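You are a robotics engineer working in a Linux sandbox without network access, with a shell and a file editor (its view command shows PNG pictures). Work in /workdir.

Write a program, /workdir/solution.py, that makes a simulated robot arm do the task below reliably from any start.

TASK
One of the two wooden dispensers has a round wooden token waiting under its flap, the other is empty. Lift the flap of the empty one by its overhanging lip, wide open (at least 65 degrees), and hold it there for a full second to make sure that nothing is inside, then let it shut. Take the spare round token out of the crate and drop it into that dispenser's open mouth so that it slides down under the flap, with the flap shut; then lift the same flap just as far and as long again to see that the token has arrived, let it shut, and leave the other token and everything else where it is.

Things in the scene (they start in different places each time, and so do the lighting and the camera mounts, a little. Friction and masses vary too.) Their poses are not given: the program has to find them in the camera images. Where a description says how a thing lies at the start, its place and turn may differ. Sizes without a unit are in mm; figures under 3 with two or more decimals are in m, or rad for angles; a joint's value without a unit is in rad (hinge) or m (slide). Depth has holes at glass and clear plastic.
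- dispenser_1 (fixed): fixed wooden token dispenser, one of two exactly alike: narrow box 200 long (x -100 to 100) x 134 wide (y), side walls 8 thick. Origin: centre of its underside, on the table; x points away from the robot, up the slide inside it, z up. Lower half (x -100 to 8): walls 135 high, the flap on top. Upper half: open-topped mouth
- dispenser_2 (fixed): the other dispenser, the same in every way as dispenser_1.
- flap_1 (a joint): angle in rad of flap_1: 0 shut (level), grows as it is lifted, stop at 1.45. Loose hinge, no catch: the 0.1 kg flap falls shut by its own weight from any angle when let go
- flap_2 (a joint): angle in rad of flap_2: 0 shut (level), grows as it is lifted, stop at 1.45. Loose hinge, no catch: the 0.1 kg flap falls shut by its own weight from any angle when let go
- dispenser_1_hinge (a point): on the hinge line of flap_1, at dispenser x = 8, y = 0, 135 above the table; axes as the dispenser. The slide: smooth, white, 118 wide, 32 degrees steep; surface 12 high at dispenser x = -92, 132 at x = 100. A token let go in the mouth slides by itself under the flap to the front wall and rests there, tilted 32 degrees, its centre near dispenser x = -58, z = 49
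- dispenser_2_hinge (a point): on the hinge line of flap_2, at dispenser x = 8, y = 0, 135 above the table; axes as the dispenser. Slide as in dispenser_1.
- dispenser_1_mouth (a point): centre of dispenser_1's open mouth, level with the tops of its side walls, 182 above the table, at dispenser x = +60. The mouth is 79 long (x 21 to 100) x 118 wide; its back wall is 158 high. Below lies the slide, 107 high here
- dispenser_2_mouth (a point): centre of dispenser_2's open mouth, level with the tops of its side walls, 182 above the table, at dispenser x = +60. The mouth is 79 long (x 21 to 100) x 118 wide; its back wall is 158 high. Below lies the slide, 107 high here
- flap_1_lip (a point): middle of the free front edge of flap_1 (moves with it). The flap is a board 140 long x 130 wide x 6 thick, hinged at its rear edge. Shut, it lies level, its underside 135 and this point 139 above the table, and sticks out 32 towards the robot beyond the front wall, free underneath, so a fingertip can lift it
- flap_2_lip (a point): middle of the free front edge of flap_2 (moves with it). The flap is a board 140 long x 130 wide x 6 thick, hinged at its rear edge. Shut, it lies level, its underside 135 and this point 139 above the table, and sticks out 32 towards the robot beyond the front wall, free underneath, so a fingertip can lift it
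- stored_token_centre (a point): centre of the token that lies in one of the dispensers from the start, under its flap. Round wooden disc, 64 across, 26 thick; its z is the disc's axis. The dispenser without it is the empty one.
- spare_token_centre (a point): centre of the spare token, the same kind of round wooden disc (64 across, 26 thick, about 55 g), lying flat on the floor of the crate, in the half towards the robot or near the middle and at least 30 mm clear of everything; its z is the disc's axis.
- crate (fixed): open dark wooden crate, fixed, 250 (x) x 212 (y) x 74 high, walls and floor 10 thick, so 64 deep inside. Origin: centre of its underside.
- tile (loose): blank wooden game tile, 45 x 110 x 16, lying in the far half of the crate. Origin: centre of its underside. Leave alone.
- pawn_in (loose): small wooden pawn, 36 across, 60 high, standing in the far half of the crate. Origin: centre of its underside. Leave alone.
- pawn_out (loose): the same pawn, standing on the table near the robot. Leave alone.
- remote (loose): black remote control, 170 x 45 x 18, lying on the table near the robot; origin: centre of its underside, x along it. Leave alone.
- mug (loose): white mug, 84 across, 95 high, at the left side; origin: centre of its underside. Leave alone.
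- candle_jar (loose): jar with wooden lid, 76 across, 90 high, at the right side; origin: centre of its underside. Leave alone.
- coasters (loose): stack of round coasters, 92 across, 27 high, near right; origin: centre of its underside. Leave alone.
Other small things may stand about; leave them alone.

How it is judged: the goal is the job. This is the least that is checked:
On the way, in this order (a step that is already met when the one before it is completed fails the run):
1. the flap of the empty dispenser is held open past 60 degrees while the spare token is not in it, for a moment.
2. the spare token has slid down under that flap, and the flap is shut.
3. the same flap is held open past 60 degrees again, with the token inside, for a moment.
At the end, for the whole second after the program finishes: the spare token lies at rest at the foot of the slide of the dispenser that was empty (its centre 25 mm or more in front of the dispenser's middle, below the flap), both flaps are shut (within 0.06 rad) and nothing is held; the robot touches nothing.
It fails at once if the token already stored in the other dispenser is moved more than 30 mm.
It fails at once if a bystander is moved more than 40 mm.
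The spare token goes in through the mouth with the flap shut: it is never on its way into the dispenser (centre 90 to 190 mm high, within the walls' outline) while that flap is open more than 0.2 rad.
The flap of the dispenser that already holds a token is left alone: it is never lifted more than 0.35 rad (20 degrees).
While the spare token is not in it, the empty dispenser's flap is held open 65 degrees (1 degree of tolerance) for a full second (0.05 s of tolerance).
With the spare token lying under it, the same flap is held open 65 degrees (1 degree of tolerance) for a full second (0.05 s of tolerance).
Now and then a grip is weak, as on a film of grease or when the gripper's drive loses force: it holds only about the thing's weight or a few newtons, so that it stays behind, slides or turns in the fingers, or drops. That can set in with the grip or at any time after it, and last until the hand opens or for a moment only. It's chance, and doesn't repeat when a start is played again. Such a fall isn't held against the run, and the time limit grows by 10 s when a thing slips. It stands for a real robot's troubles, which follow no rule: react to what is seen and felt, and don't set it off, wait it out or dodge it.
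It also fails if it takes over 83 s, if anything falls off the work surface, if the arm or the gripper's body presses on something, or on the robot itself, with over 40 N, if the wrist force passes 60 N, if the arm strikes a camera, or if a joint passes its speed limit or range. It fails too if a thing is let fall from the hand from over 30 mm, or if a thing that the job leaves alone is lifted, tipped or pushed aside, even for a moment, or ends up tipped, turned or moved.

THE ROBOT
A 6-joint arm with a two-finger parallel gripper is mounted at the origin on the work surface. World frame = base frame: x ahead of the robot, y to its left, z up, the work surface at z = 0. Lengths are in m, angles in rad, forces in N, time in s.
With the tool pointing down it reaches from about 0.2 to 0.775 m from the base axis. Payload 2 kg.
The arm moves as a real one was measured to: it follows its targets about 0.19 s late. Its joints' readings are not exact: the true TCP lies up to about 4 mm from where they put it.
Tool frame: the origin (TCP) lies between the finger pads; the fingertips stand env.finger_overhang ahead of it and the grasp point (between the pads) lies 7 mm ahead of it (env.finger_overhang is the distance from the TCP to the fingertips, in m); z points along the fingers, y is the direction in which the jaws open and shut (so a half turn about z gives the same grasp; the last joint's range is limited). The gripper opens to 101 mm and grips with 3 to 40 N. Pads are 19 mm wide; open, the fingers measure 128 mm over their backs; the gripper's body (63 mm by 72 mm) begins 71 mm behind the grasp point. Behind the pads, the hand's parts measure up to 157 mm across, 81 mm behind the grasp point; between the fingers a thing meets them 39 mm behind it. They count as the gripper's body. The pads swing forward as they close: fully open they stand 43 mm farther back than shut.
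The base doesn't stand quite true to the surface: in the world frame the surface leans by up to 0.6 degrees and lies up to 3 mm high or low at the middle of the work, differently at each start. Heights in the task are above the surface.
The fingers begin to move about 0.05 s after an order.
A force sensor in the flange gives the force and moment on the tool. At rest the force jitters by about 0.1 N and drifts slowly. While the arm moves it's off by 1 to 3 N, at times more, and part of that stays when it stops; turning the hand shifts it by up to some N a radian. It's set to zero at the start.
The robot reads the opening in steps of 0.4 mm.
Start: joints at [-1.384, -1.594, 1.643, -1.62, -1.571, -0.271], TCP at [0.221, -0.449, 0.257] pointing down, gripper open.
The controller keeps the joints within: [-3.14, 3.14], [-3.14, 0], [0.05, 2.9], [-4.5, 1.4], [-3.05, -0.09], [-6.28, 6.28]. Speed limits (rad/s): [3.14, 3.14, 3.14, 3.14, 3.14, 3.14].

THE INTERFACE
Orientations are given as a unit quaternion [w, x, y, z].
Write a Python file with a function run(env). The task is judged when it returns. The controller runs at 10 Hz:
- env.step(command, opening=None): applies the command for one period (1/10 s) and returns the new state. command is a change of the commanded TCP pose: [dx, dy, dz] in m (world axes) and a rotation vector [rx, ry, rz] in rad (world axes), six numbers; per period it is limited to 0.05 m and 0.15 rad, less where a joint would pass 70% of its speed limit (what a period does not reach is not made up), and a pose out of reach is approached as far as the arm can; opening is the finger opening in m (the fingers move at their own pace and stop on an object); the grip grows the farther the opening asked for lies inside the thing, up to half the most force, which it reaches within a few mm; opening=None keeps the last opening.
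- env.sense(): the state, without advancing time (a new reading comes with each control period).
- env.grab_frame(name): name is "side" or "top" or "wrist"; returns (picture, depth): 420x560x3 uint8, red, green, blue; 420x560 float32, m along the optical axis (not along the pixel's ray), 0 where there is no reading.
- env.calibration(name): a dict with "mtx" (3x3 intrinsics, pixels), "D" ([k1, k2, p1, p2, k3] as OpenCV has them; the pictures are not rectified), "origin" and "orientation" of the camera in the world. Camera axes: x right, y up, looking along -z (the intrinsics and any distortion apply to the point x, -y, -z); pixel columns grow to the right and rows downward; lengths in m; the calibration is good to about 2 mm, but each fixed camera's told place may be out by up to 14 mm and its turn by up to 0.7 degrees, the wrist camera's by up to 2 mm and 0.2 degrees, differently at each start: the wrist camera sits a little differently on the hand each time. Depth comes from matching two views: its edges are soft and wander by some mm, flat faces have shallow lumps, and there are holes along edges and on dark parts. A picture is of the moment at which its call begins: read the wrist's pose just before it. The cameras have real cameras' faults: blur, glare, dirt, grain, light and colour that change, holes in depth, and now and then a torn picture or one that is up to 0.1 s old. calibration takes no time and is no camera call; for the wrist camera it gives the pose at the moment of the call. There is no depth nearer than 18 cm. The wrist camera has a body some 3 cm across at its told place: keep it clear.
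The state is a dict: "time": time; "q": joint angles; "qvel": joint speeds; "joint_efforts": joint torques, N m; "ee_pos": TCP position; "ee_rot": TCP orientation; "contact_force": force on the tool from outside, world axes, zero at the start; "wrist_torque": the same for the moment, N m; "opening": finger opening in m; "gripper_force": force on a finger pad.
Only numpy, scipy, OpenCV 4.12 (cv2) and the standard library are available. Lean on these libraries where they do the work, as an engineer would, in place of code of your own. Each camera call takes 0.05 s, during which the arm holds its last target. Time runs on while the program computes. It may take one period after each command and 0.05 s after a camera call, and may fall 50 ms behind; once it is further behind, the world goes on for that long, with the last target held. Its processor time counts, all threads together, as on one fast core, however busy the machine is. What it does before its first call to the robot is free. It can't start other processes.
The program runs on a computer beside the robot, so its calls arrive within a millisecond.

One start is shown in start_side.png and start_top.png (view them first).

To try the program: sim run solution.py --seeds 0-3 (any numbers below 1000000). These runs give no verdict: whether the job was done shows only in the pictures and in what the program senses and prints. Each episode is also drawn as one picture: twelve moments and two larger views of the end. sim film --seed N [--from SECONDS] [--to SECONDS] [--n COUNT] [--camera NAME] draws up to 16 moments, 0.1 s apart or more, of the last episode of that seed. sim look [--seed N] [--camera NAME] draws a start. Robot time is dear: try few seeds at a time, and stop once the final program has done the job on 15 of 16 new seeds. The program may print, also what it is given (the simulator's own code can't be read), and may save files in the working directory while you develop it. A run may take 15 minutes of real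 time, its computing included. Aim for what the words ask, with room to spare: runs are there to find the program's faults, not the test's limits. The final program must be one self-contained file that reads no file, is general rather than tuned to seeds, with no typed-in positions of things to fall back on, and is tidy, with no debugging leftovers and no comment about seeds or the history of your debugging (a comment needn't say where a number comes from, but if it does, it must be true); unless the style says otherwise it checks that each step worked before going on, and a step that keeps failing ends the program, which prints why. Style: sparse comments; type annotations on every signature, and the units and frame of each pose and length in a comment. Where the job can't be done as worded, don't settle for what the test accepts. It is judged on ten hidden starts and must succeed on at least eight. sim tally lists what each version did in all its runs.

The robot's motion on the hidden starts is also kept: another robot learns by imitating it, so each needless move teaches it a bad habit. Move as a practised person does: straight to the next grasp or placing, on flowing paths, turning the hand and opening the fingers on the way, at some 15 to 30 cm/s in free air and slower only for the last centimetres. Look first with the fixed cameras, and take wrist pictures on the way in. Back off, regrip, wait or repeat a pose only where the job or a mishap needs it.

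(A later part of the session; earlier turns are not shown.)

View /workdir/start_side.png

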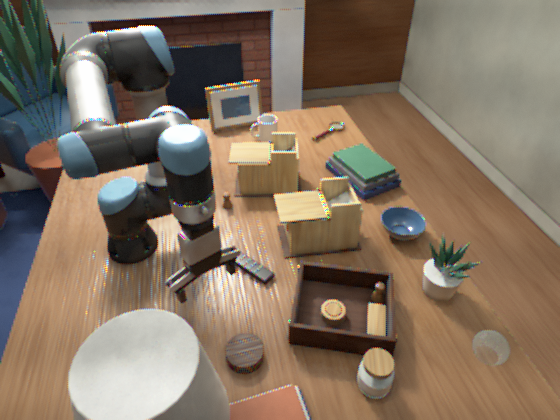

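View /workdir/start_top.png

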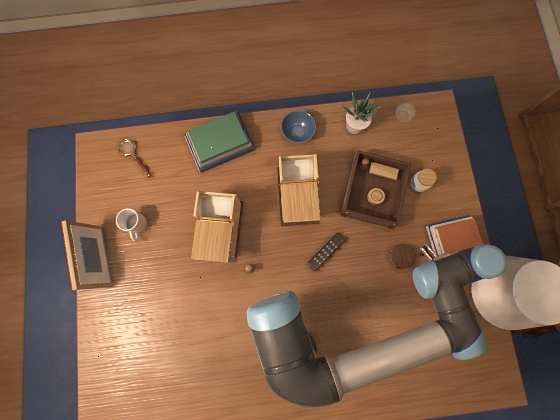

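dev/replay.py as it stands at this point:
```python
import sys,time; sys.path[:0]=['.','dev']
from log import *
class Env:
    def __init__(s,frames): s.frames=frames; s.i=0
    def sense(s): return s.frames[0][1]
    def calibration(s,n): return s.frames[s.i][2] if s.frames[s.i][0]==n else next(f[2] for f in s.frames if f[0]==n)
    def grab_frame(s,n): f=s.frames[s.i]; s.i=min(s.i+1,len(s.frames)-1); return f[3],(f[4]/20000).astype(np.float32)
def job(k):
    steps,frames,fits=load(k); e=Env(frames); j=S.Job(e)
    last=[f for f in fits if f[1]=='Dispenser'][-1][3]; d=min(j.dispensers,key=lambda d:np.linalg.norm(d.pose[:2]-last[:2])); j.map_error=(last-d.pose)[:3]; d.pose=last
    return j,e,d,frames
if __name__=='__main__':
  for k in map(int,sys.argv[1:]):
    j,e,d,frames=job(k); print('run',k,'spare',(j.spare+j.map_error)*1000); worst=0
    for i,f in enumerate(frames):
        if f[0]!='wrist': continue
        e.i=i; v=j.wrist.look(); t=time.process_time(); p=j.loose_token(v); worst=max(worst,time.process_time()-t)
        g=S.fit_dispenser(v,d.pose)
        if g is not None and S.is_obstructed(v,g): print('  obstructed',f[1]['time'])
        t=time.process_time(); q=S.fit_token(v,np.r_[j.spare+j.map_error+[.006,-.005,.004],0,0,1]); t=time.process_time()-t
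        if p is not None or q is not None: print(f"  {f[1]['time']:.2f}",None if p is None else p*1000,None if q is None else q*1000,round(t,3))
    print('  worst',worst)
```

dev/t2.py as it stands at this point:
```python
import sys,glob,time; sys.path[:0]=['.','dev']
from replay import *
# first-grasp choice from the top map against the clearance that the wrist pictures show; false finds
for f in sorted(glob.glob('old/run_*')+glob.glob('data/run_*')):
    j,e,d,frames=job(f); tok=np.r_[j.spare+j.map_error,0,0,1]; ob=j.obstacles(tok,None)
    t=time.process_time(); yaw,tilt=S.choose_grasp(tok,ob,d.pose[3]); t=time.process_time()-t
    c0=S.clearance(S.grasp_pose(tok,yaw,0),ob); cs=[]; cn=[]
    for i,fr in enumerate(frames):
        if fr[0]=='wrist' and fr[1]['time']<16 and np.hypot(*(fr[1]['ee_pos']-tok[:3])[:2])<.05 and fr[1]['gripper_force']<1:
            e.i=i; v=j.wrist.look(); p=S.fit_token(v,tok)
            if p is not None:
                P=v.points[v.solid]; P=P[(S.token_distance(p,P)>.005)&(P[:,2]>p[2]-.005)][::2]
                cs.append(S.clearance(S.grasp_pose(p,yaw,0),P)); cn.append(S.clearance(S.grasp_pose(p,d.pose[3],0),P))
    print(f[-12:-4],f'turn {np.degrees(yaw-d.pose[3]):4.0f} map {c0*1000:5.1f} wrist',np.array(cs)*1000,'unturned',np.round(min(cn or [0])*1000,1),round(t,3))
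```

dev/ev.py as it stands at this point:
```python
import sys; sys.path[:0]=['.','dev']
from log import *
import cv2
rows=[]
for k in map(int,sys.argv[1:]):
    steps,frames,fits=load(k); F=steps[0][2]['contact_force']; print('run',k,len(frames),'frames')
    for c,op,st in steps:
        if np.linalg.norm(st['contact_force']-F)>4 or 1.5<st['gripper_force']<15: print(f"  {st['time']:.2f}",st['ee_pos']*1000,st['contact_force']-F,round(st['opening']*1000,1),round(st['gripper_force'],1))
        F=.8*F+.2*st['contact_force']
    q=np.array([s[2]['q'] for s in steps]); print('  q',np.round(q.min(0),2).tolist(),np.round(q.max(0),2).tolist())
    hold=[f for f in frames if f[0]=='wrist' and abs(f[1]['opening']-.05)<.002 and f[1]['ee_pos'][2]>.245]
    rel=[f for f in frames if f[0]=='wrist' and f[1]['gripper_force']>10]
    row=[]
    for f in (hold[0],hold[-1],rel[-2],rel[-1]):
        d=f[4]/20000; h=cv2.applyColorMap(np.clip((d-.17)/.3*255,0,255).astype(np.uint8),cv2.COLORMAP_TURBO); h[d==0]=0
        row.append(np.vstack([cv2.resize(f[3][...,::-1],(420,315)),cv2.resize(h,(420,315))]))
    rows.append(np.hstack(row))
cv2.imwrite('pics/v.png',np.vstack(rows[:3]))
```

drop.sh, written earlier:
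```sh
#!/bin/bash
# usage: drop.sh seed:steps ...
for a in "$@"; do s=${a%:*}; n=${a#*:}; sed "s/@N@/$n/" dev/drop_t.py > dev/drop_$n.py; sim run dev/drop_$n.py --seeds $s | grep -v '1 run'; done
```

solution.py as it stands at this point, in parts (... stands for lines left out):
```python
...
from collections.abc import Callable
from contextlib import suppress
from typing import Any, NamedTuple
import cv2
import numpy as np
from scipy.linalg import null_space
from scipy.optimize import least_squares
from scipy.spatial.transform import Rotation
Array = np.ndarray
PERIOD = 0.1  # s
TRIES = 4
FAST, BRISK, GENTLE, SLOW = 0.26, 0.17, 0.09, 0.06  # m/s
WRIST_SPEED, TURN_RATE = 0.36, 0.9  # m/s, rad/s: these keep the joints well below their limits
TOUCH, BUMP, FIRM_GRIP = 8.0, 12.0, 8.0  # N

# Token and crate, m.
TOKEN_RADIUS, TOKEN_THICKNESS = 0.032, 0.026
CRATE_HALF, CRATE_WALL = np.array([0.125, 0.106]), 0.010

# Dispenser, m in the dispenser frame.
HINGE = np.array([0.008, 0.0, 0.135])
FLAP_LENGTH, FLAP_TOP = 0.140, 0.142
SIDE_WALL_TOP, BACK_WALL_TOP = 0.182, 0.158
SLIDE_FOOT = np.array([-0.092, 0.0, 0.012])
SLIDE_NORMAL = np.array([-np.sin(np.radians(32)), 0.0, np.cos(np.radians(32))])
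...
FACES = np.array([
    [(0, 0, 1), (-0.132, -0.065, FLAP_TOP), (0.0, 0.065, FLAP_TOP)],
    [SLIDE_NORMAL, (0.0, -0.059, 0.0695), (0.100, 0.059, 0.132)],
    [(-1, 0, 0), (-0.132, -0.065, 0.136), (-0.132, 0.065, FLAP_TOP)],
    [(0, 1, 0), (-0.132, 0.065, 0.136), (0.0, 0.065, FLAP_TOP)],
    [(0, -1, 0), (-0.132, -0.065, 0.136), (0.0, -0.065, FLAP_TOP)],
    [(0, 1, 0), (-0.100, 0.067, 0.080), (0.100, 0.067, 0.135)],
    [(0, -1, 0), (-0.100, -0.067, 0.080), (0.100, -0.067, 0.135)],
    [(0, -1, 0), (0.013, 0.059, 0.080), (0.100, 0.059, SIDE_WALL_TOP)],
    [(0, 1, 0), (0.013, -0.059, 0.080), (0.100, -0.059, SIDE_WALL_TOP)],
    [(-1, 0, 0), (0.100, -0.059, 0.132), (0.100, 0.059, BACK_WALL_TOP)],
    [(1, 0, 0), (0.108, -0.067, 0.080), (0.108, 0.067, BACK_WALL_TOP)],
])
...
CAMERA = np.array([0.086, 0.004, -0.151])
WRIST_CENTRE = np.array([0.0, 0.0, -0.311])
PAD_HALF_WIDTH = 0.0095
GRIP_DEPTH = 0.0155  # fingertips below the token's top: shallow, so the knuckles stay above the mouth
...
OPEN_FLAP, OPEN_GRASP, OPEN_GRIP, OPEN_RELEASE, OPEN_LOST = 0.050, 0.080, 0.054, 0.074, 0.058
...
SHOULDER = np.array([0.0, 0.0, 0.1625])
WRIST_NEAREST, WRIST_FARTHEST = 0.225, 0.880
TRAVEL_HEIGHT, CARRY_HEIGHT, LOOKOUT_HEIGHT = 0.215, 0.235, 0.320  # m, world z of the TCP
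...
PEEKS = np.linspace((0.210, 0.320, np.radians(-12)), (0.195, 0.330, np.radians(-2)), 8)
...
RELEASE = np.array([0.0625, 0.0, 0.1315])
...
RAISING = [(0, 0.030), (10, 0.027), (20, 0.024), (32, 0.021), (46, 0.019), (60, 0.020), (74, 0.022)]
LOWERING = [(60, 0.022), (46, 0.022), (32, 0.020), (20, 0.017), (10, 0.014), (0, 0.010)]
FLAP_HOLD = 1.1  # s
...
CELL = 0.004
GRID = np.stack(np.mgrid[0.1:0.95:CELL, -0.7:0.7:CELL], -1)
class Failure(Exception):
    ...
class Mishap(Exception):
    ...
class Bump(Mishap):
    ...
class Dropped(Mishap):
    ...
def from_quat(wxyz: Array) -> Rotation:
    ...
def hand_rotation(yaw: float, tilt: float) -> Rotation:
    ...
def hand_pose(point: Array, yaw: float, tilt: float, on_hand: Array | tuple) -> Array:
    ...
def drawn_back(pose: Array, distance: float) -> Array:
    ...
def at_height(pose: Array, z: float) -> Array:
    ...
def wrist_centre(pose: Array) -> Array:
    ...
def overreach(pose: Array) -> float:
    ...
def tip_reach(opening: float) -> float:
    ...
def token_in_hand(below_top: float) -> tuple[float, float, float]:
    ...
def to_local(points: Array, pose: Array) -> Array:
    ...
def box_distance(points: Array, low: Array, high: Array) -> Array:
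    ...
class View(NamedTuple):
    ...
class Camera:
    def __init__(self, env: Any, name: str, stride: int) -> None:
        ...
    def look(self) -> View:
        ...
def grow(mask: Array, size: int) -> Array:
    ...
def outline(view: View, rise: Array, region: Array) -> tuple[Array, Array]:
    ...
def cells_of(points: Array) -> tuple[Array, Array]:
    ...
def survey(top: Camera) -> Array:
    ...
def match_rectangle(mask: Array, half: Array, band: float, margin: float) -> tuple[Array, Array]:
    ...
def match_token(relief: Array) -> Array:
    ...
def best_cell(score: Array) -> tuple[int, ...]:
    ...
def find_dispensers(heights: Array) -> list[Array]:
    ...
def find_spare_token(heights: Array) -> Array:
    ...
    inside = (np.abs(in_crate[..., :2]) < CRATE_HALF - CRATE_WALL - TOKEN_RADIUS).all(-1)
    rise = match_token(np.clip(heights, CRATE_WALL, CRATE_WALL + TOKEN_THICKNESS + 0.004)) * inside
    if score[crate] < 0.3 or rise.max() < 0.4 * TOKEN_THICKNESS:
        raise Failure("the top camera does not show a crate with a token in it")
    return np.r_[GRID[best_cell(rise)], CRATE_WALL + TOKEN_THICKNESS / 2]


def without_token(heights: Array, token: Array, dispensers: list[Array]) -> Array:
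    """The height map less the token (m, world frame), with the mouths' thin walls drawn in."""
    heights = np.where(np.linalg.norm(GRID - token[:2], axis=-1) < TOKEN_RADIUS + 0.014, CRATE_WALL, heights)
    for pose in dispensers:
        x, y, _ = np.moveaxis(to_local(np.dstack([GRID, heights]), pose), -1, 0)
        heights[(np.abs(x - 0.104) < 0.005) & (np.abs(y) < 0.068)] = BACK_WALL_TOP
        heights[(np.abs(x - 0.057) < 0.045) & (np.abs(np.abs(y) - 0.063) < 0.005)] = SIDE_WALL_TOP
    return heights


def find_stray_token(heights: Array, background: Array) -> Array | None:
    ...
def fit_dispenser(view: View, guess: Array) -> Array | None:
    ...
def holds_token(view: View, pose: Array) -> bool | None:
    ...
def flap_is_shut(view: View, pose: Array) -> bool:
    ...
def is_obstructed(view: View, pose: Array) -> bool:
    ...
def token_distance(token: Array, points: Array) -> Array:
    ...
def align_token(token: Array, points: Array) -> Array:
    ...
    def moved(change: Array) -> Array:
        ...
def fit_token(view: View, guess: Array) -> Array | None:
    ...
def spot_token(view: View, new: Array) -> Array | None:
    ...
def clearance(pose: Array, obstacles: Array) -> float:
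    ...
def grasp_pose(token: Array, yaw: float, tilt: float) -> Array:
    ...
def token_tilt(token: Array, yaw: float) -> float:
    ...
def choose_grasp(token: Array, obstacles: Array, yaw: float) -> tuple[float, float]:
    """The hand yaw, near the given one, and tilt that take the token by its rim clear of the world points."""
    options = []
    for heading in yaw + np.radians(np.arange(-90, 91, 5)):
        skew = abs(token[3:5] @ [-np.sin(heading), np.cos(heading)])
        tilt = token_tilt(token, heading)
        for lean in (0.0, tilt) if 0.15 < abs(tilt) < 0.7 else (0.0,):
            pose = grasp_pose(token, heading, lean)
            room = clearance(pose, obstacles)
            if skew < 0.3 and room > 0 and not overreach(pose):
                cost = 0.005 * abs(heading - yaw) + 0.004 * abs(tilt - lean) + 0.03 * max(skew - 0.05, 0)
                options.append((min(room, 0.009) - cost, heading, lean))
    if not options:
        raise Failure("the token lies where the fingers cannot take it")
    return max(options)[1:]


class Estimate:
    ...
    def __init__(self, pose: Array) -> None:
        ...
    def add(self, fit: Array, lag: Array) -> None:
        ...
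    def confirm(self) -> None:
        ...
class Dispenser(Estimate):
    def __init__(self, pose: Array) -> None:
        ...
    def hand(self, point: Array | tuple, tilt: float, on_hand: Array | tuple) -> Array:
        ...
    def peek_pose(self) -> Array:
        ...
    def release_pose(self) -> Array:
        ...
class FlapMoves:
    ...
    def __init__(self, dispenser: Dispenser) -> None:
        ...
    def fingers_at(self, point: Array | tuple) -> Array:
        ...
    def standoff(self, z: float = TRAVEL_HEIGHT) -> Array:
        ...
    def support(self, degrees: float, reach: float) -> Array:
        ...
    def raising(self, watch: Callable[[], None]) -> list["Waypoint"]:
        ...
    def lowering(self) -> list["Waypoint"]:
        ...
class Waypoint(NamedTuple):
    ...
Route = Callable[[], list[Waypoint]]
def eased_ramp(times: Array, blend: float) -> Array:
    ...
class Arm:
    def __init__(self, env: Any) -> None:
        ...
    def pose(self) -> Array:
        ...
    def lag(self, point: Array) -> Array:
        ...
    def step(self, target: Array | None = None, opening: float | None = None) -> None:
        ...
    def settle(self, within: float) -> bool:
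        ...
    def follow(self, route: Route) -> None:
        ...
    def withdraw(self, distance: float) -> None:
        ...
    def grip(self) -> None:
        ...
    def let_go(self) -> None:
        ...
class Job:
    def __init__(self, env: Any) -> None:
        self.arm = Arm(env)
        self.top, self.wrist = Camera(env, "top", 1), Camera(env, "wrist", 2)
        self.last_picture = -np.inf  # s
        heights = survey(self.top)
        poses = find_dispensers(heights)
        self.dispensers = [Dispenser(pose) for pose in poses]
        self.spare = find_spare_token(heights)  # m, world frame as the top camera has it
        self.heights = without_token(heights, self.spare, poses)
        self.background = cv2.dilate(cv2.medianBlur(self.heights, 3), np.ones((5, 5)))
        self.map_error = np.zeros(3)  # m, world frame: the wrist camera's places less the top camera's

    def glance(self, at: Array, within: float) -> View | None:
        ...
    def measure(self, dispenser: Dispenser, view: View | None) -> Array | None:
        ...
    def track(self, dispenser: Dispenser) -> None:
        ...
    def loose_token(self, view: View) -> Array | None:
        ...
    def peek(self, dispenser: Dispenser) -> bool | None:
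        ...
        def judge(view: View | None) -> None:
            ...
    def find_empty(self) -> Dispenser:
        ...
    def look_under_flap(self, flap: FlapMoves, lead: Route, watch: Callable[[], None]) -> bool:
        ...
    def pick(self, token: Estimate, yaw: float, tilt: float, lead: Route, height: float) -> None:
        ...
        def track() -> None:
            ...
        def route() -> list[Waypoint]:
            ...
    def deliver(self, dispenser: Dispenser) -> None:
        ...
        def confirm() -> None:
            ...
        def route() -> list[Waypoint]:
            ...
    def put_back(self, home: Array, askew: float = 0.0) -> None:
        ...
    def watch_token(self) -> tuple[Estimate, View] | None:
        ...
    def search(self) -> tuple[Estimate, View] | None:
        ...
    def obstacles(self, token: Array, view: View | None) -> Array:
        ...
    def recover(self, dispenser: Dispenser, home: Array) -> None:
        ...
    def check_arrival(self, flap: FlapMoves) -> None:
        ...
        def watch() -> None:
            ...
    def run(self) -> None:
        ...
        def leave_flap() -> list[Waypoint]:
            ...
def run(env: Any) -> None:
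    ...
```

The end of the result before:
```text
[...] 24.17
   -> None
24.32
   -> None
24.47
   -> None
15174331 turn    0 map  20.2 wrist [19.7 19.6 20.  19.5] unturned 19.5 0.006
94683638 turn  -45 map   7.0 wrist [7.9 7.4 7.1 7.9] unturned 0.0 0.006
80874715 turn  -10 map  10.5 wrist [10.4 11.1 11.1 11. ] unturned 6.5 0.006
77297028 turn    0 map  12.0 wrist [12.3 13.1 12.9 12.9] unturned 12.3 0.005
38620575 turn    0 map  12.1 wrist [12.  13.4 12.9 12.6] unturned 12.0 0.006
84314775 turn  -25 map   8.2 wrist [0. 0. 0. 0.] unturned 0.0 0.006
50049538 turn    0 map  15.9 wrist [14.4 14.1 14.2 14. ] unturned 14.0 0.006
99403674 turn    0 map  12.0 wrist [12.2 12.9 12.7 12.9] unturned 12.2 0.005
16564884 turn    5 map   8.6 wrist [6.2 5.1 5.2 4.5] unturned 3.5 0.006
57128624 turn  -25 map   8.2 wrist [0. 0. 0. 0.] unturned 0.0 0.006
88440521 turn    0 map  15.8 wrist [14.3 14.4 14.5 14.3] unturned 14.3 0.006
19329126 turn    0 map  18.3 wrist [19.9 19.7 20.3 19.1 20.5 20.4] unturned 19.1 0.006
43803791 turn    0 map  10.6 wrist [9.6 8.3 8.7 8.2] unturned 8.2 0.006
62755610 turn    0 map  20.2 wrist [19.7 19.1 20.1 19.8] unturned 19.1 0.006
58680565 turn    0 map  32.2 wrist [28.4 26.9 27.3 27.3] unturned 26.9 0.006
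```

```bash
cd /workdir; cat > dev/t3.py <<'E'
import sys,glob,time; sys.path[:0]=['.','dev']
from replay import *
import cv2
f=glob.glob('old/*57128624.pkl')[0]
j,e,d,frames=job(f); tok=np.r_[j.spare+j.map_error,0,0,1]; ob=j.obstacles(tok,None); yaw,tilt=S.choose_grasp(tok,ob,d.pose[3]); print(np.degrees([yaw,d.pose[3]]))
steps=load(f)[0]; print([np.degrees(S.from_quat(s[2]['ee_rot']).as_euler('ZYX')[0]) for s in steps if s[2]['gripper_force']>10][0])
for i,fr in enumerate(frames):
    if fr[0]=='wrist' and fr[1]['time']<16 and np.hypot(*(fr[1]['ee_pos']-tok[:3])[:2])<.05 and fr[1]['gripper_force']<1:
        e.i=i; v=j.wrist.look(); p=S.fit_token(v,tok); g=S.grasp_pose(p,yaw,0)
        P=v.points[v.solid]; P=P[(S.token_distance(p,P)>.005)&(P[:,2]>p[2]-.005)&(np.linalg.norm(P-p[:3],axis=1)<.25)]
        c=np.array([S.clearance(g,q[None]) for q in P[::3]]); bad=P[::3][c<.004]
        print(len(bad),(S.hand_rotation(yaw,0).inv().apply(bad-g[:3])*1000)[:6]); im=fr[3]
        cv2.imwrite(f'pics/v.png',cv2.resize(im[...,::-1],None,fx=3,fy=3)); break
E
python3 dev/t3.py
```

View /workdir/pics/v.png

```text
[-33.  -8.]
-33.083499818129475
18 [[ 13.6  63.6 -41.6]
 [ 14.1  67.2 -44.8]
 [ 11.8  64.5 -39.2]
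 [ 12.5  67.6 -44.2]
 [ 10.3  64.8 -38.6]
 [ 11.1  67.8 -44.3]]
```

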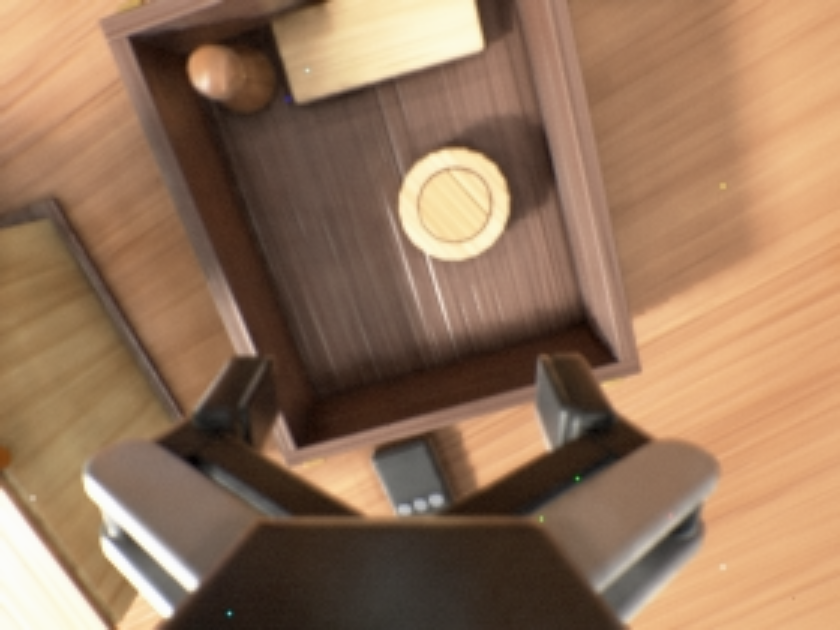

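```bash
cd /workdir; python3 - <<'E'
s=open('solution.py').read()
def rep(a,b):
    global s
    assert s.count(a)==1,(s.count(a),a)
    s=s.replace(a,b)
rep("CRATE_HALF, CRATE_WALL = np.array([0.125, 0.106]), 0.010","CRATE_HALF, CRATE_HEIGHT, CRATE_WALL = np.array([0.125, 0.106]), 0.074, 0.010")
rep('''def without_token(heights: Array, token: Array, dispensers: list[Array]) -> Array:
    """The height map less the token (m, world frame), with the mouths' thin walls drawn in."""
    heights = np.where(np.linalg.norm(GRID - token[:2], axis=-1) < TOKEN_RADIUS + 0.014, CRATE_WALL, heights)
''','''def still_scene(heights: Array, token: Array, dispensers: list[Array]) -> Array:
    """The height map less the token (m, world frame), and with thin walls, which read low, at full height."""
    from_token = np.linalg.norm(GRID - token[:2], axis=-1)
    heights = np.where(from_token < TOKEN_RADIUS + 0.014, CRATE_WALL, heights)
    heights[(from_token < 0.25) & (heights > 0.05) & (heights < CRATE_HEIGHT)] = CRATE_HEIGHT
''')
rep("without_token(heights, self.spare","still_scene(heights, self.spare")
rep("min(room, 0.009)","min(room, 0.007)")
open('solution.py','w').write(s)
E
OMP_NUM_THREADS=1 OPENBLAS_NUM_THREADS=1 python3 dev/t2.py; mv data/run_* old/; dev/drop.sh 3:19 1:25 2:15
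```

```text
15174331 turn    0 map  19.2 wrist [19.7 19.6 20.  19.5] unturned 19.5 0.006
94683638 turn   55 map   6.9 wrist [6.1 5.1 6.4 6.6] unturned 0.0 0.005
80874715 turn  -15 map  10.2 wrist [13.3 14.1 13.9 13.9] unturned 6.5 0.006
77297028 turn    0 map   9.8 wrist [12.3 13.1 12.9 12.9] unturned 12.3 0.006
38620575 turn    0 map  10.1 wrist [12.  13.4 12.9 12.6] unturned 12.0 0.006
84314775 turn   35 map   8.2 wrist [6.1 6.4 5.8 5.9] unturned 0.0 0.006
50049538 turn    0 map  11.5 wrist [14.4 14.1 14.2 14. ] unturned 14.0 0.005
99403674 turn    0 map   9.8 wrist [12.2 12.9 12.7 12.9] unturned 12.2 0.006
16564884 turn   20 map   8.1 wrist [11.5 10.9 10.   9.6] unturned 3.5 0.007
57128624 turn   35 map   8.2 wrist [6.4 6.1 6.  6. ] unturned 0.0 0.006
88440521 turn    0 map  11.6 wrist [14.3 14.4 14.5 14.3] unturned 14.3 0.006
19329126 turn    0 map  15.6 wrist [19.9 19.7 20.3 19.1 20.5 20.4] unturned 19.1 0.005
43803791 turn    0 map   8.8 wrist [9.6 8.3 8.7 8.2] unturned 8.2 0.006
62755610 turn    0 map  19.2 wrist [19.7 19.1 20.1 19.8] unturned 19.1 0.006
58680565 turn    0 map  29.7 wrist [28.4 26.9 27.3 27.3] unturned 26.9 0.005
seed 3: ran (42.29 s, 0.39 s of it while the program computed)
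  peaks (forces smoothed over 0.04 s; joint_speed as a share of its limit): {'wrist_N': 25.36, 'joint_speed': 0.42}
  printed:
    TEST drop at 17.3 [0.5616 0.0888 0.2349]
    Trying again: the token slipped from the fingers.
    Trying again: the token lay askew and had to be laid flat.
    Done: the token lies in the dispenser that was empty, and its flap is shut.
    /workdir/data/run_1799216520933678485.pkl
seed 3 drawn, picture: /workdir/pics/film_33_3.png
seed 1: ran (20.58 s, 0.38 s of it while the program computed)
  peaks (forces smoothed over 0.04 s; joint_speed as a share of its limit): {'wrist_N': 7.08, 'joint_speed': 0.47}
  printed:
    TEST drop at 18.2 [ 0.5835 -0.0678  0.235 ]
    Trying again: the token slipped from the fingers.
    Stopped: the token lies where the fingers cannot take it.
    /workdir/data/run_1799216553006833493.pkl
seed 1 drawn, picture: /workdir/pics/film_34_1.png
seed 2: ran (34.63 s, 0.42 s of it while the program computed)
  peaks (forces smoothed over 0.04 s; joint_speed as a share of its limit): {'wrist_N': 5.15, 'joint_speed': 0.39}
  printed:
    TEST drop at 17.1 [ 0.5913 -0.2436  0.2332]
    Trying again: the token slipped from the fingers.
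    Done: the token lies in the dispenser that was empty, and its flap is shut.
    /workdir/data/run_1799216606646320546.pkl
seed 2 drawn, picture: /workdir/pics/film_35_2.png
```

```bash
cd /workdir; python3 dev/ev.py 0 2>&1 | head -30; sim film --seed 3 --from 21 --to 31 --n 16 --camera wrist; dev/drop.sh 2:14 7:15 6:15 0:16
```

View /workdir/pics/part_7_3.png

```text
run 0 70 frames
  15.44 [504.8 270.4  31.1] [-3.5 -1.8 13.5] 63.2 16.6
  15.64 [504.7 270.4  31.9] [ 1.5  0.6 -4.3] 63.2 22.4
  15.74 [504.6 270.3  36.4] [ 1.4  0.3 -4.5] 63.2 22.4
  15.84 [504.7 270.3  47.7] [ 0.2  0.2 -4.1] 63.2 22.4
  20.64 [581.2  32.1 180.9] [-0.1 -2.1  5.7] 63.2 23.3
  24.44 [505.5 270.9  48. ] [-2.1  2.3 22.5] 63.2 24.1
  24.54 [506.4 271.4  46.7] [ 0.3  3.2 21.3] 63.2 25.1
  24.64 [505.6 270.8  46.5] [-0.  -2.  -8.4] 68.2 0.0
  24.74 [505.4 270.8  47.2] [ 0.2 -1.4 -6.6] 74.1 0.0
  24.84 [505.4 270.9  48.4] [ 0.3 -0.6 -6.3] 74.1 0.0
  24.94 [505.4 270.9  51.7] [ 0.4 -0.6 -4.8] 74.1 0.0
  27.84 [510.5 277.6  31. ] [-3.7 -1.5 13.4] 63.2 16.9
  28.14 [510.3 277.5  36.5] [ 1.2  0.2 -4.5] 63.2 22.4
  q [-1.38, -2.13, 0.72, -2.91, -1.64, -1.23] [0.27, -0.82, 2.6, -1.27, -1.01, -0.23]
picture: /workdir/pics/part_7_3.png
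seed 2: ran (34.68 s, 0.42 s of it while the program computed)
  peaks (forces smoothed over 0.04 s; joint_speed as a share of its limit): {'wrist_N': 5.49, 'joint_speed': 0.39}
  printed:
    TEST drop at 17.0 [ 0.5829 -0.2652  0.2304]
    Trying again: the token slipped from the fingers.
    Done: the token lies in the dispenser that was empty, and its flap is shut.
    /workdir/data/run_1799216662260922571.pkl
seed 2 drawn, picture: /workdir/pics/film_36_2.png
seed 7: ran (31.57 s, 0.47 s of it while the program computed)
  peaks (forces smoothed over 0.04 s; joint_speed as a share of its limit): {'wrist_N': 5.41, 'joint_speed': 0.45}
  printed:
    TEST drop at 16.2 [0.6062 0.2122 0.2341]
    Trying again: the token slipped from the fingers.
    Trying again: the token is not under the flap.
    Stopped: the token is nowhere to be seen.
    /workdir/data/run_1799216704497843403.pkl
seed 7 drawn, picture: /workdir/pics/film_37_7.png
seed 6: ran (37.75 s, 0.45 s of it while the program computed)
  peaks (forces smoothed over 0.04 s; joint_speed as a share of its limit): {'wrist_N': 9.01, 'joint_speed': 0.34}
  printed:
    TEST drop at 16.9 [0.5454 0.0461 0.2338]
    Trying again: the token slipped from the fingers.
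    Trying again: the token slipped from the fingers.
    Done: the token lies in the dispenser that was empty, and its flap is shut.
    /workdir/data/run_1799216772551076487.pkl
seed 6 drawn, picture: /workdir/pics/film_38_6.png
seed 0: ran (31.35 s, 0.45 s of it while the program computed)
  peaks (forces smoothed over 0.04 s; joint_speed as a share of its limit): {'wrist_N': 6.22, 'joint_speed': 0.38}
  printed:
    TEST drop at 15.7 [0.5942 0.1297 0.2348]
    Trying again: the token slipped from the fingers.
    Trying again: the token is not under the flap.
    Stopped: the token is nowhere to be seen.
    /workdir/data/run_1799216819015590897.pkl
seed 0 drawn, picture: /workdir/pics/film_39_0.png
```

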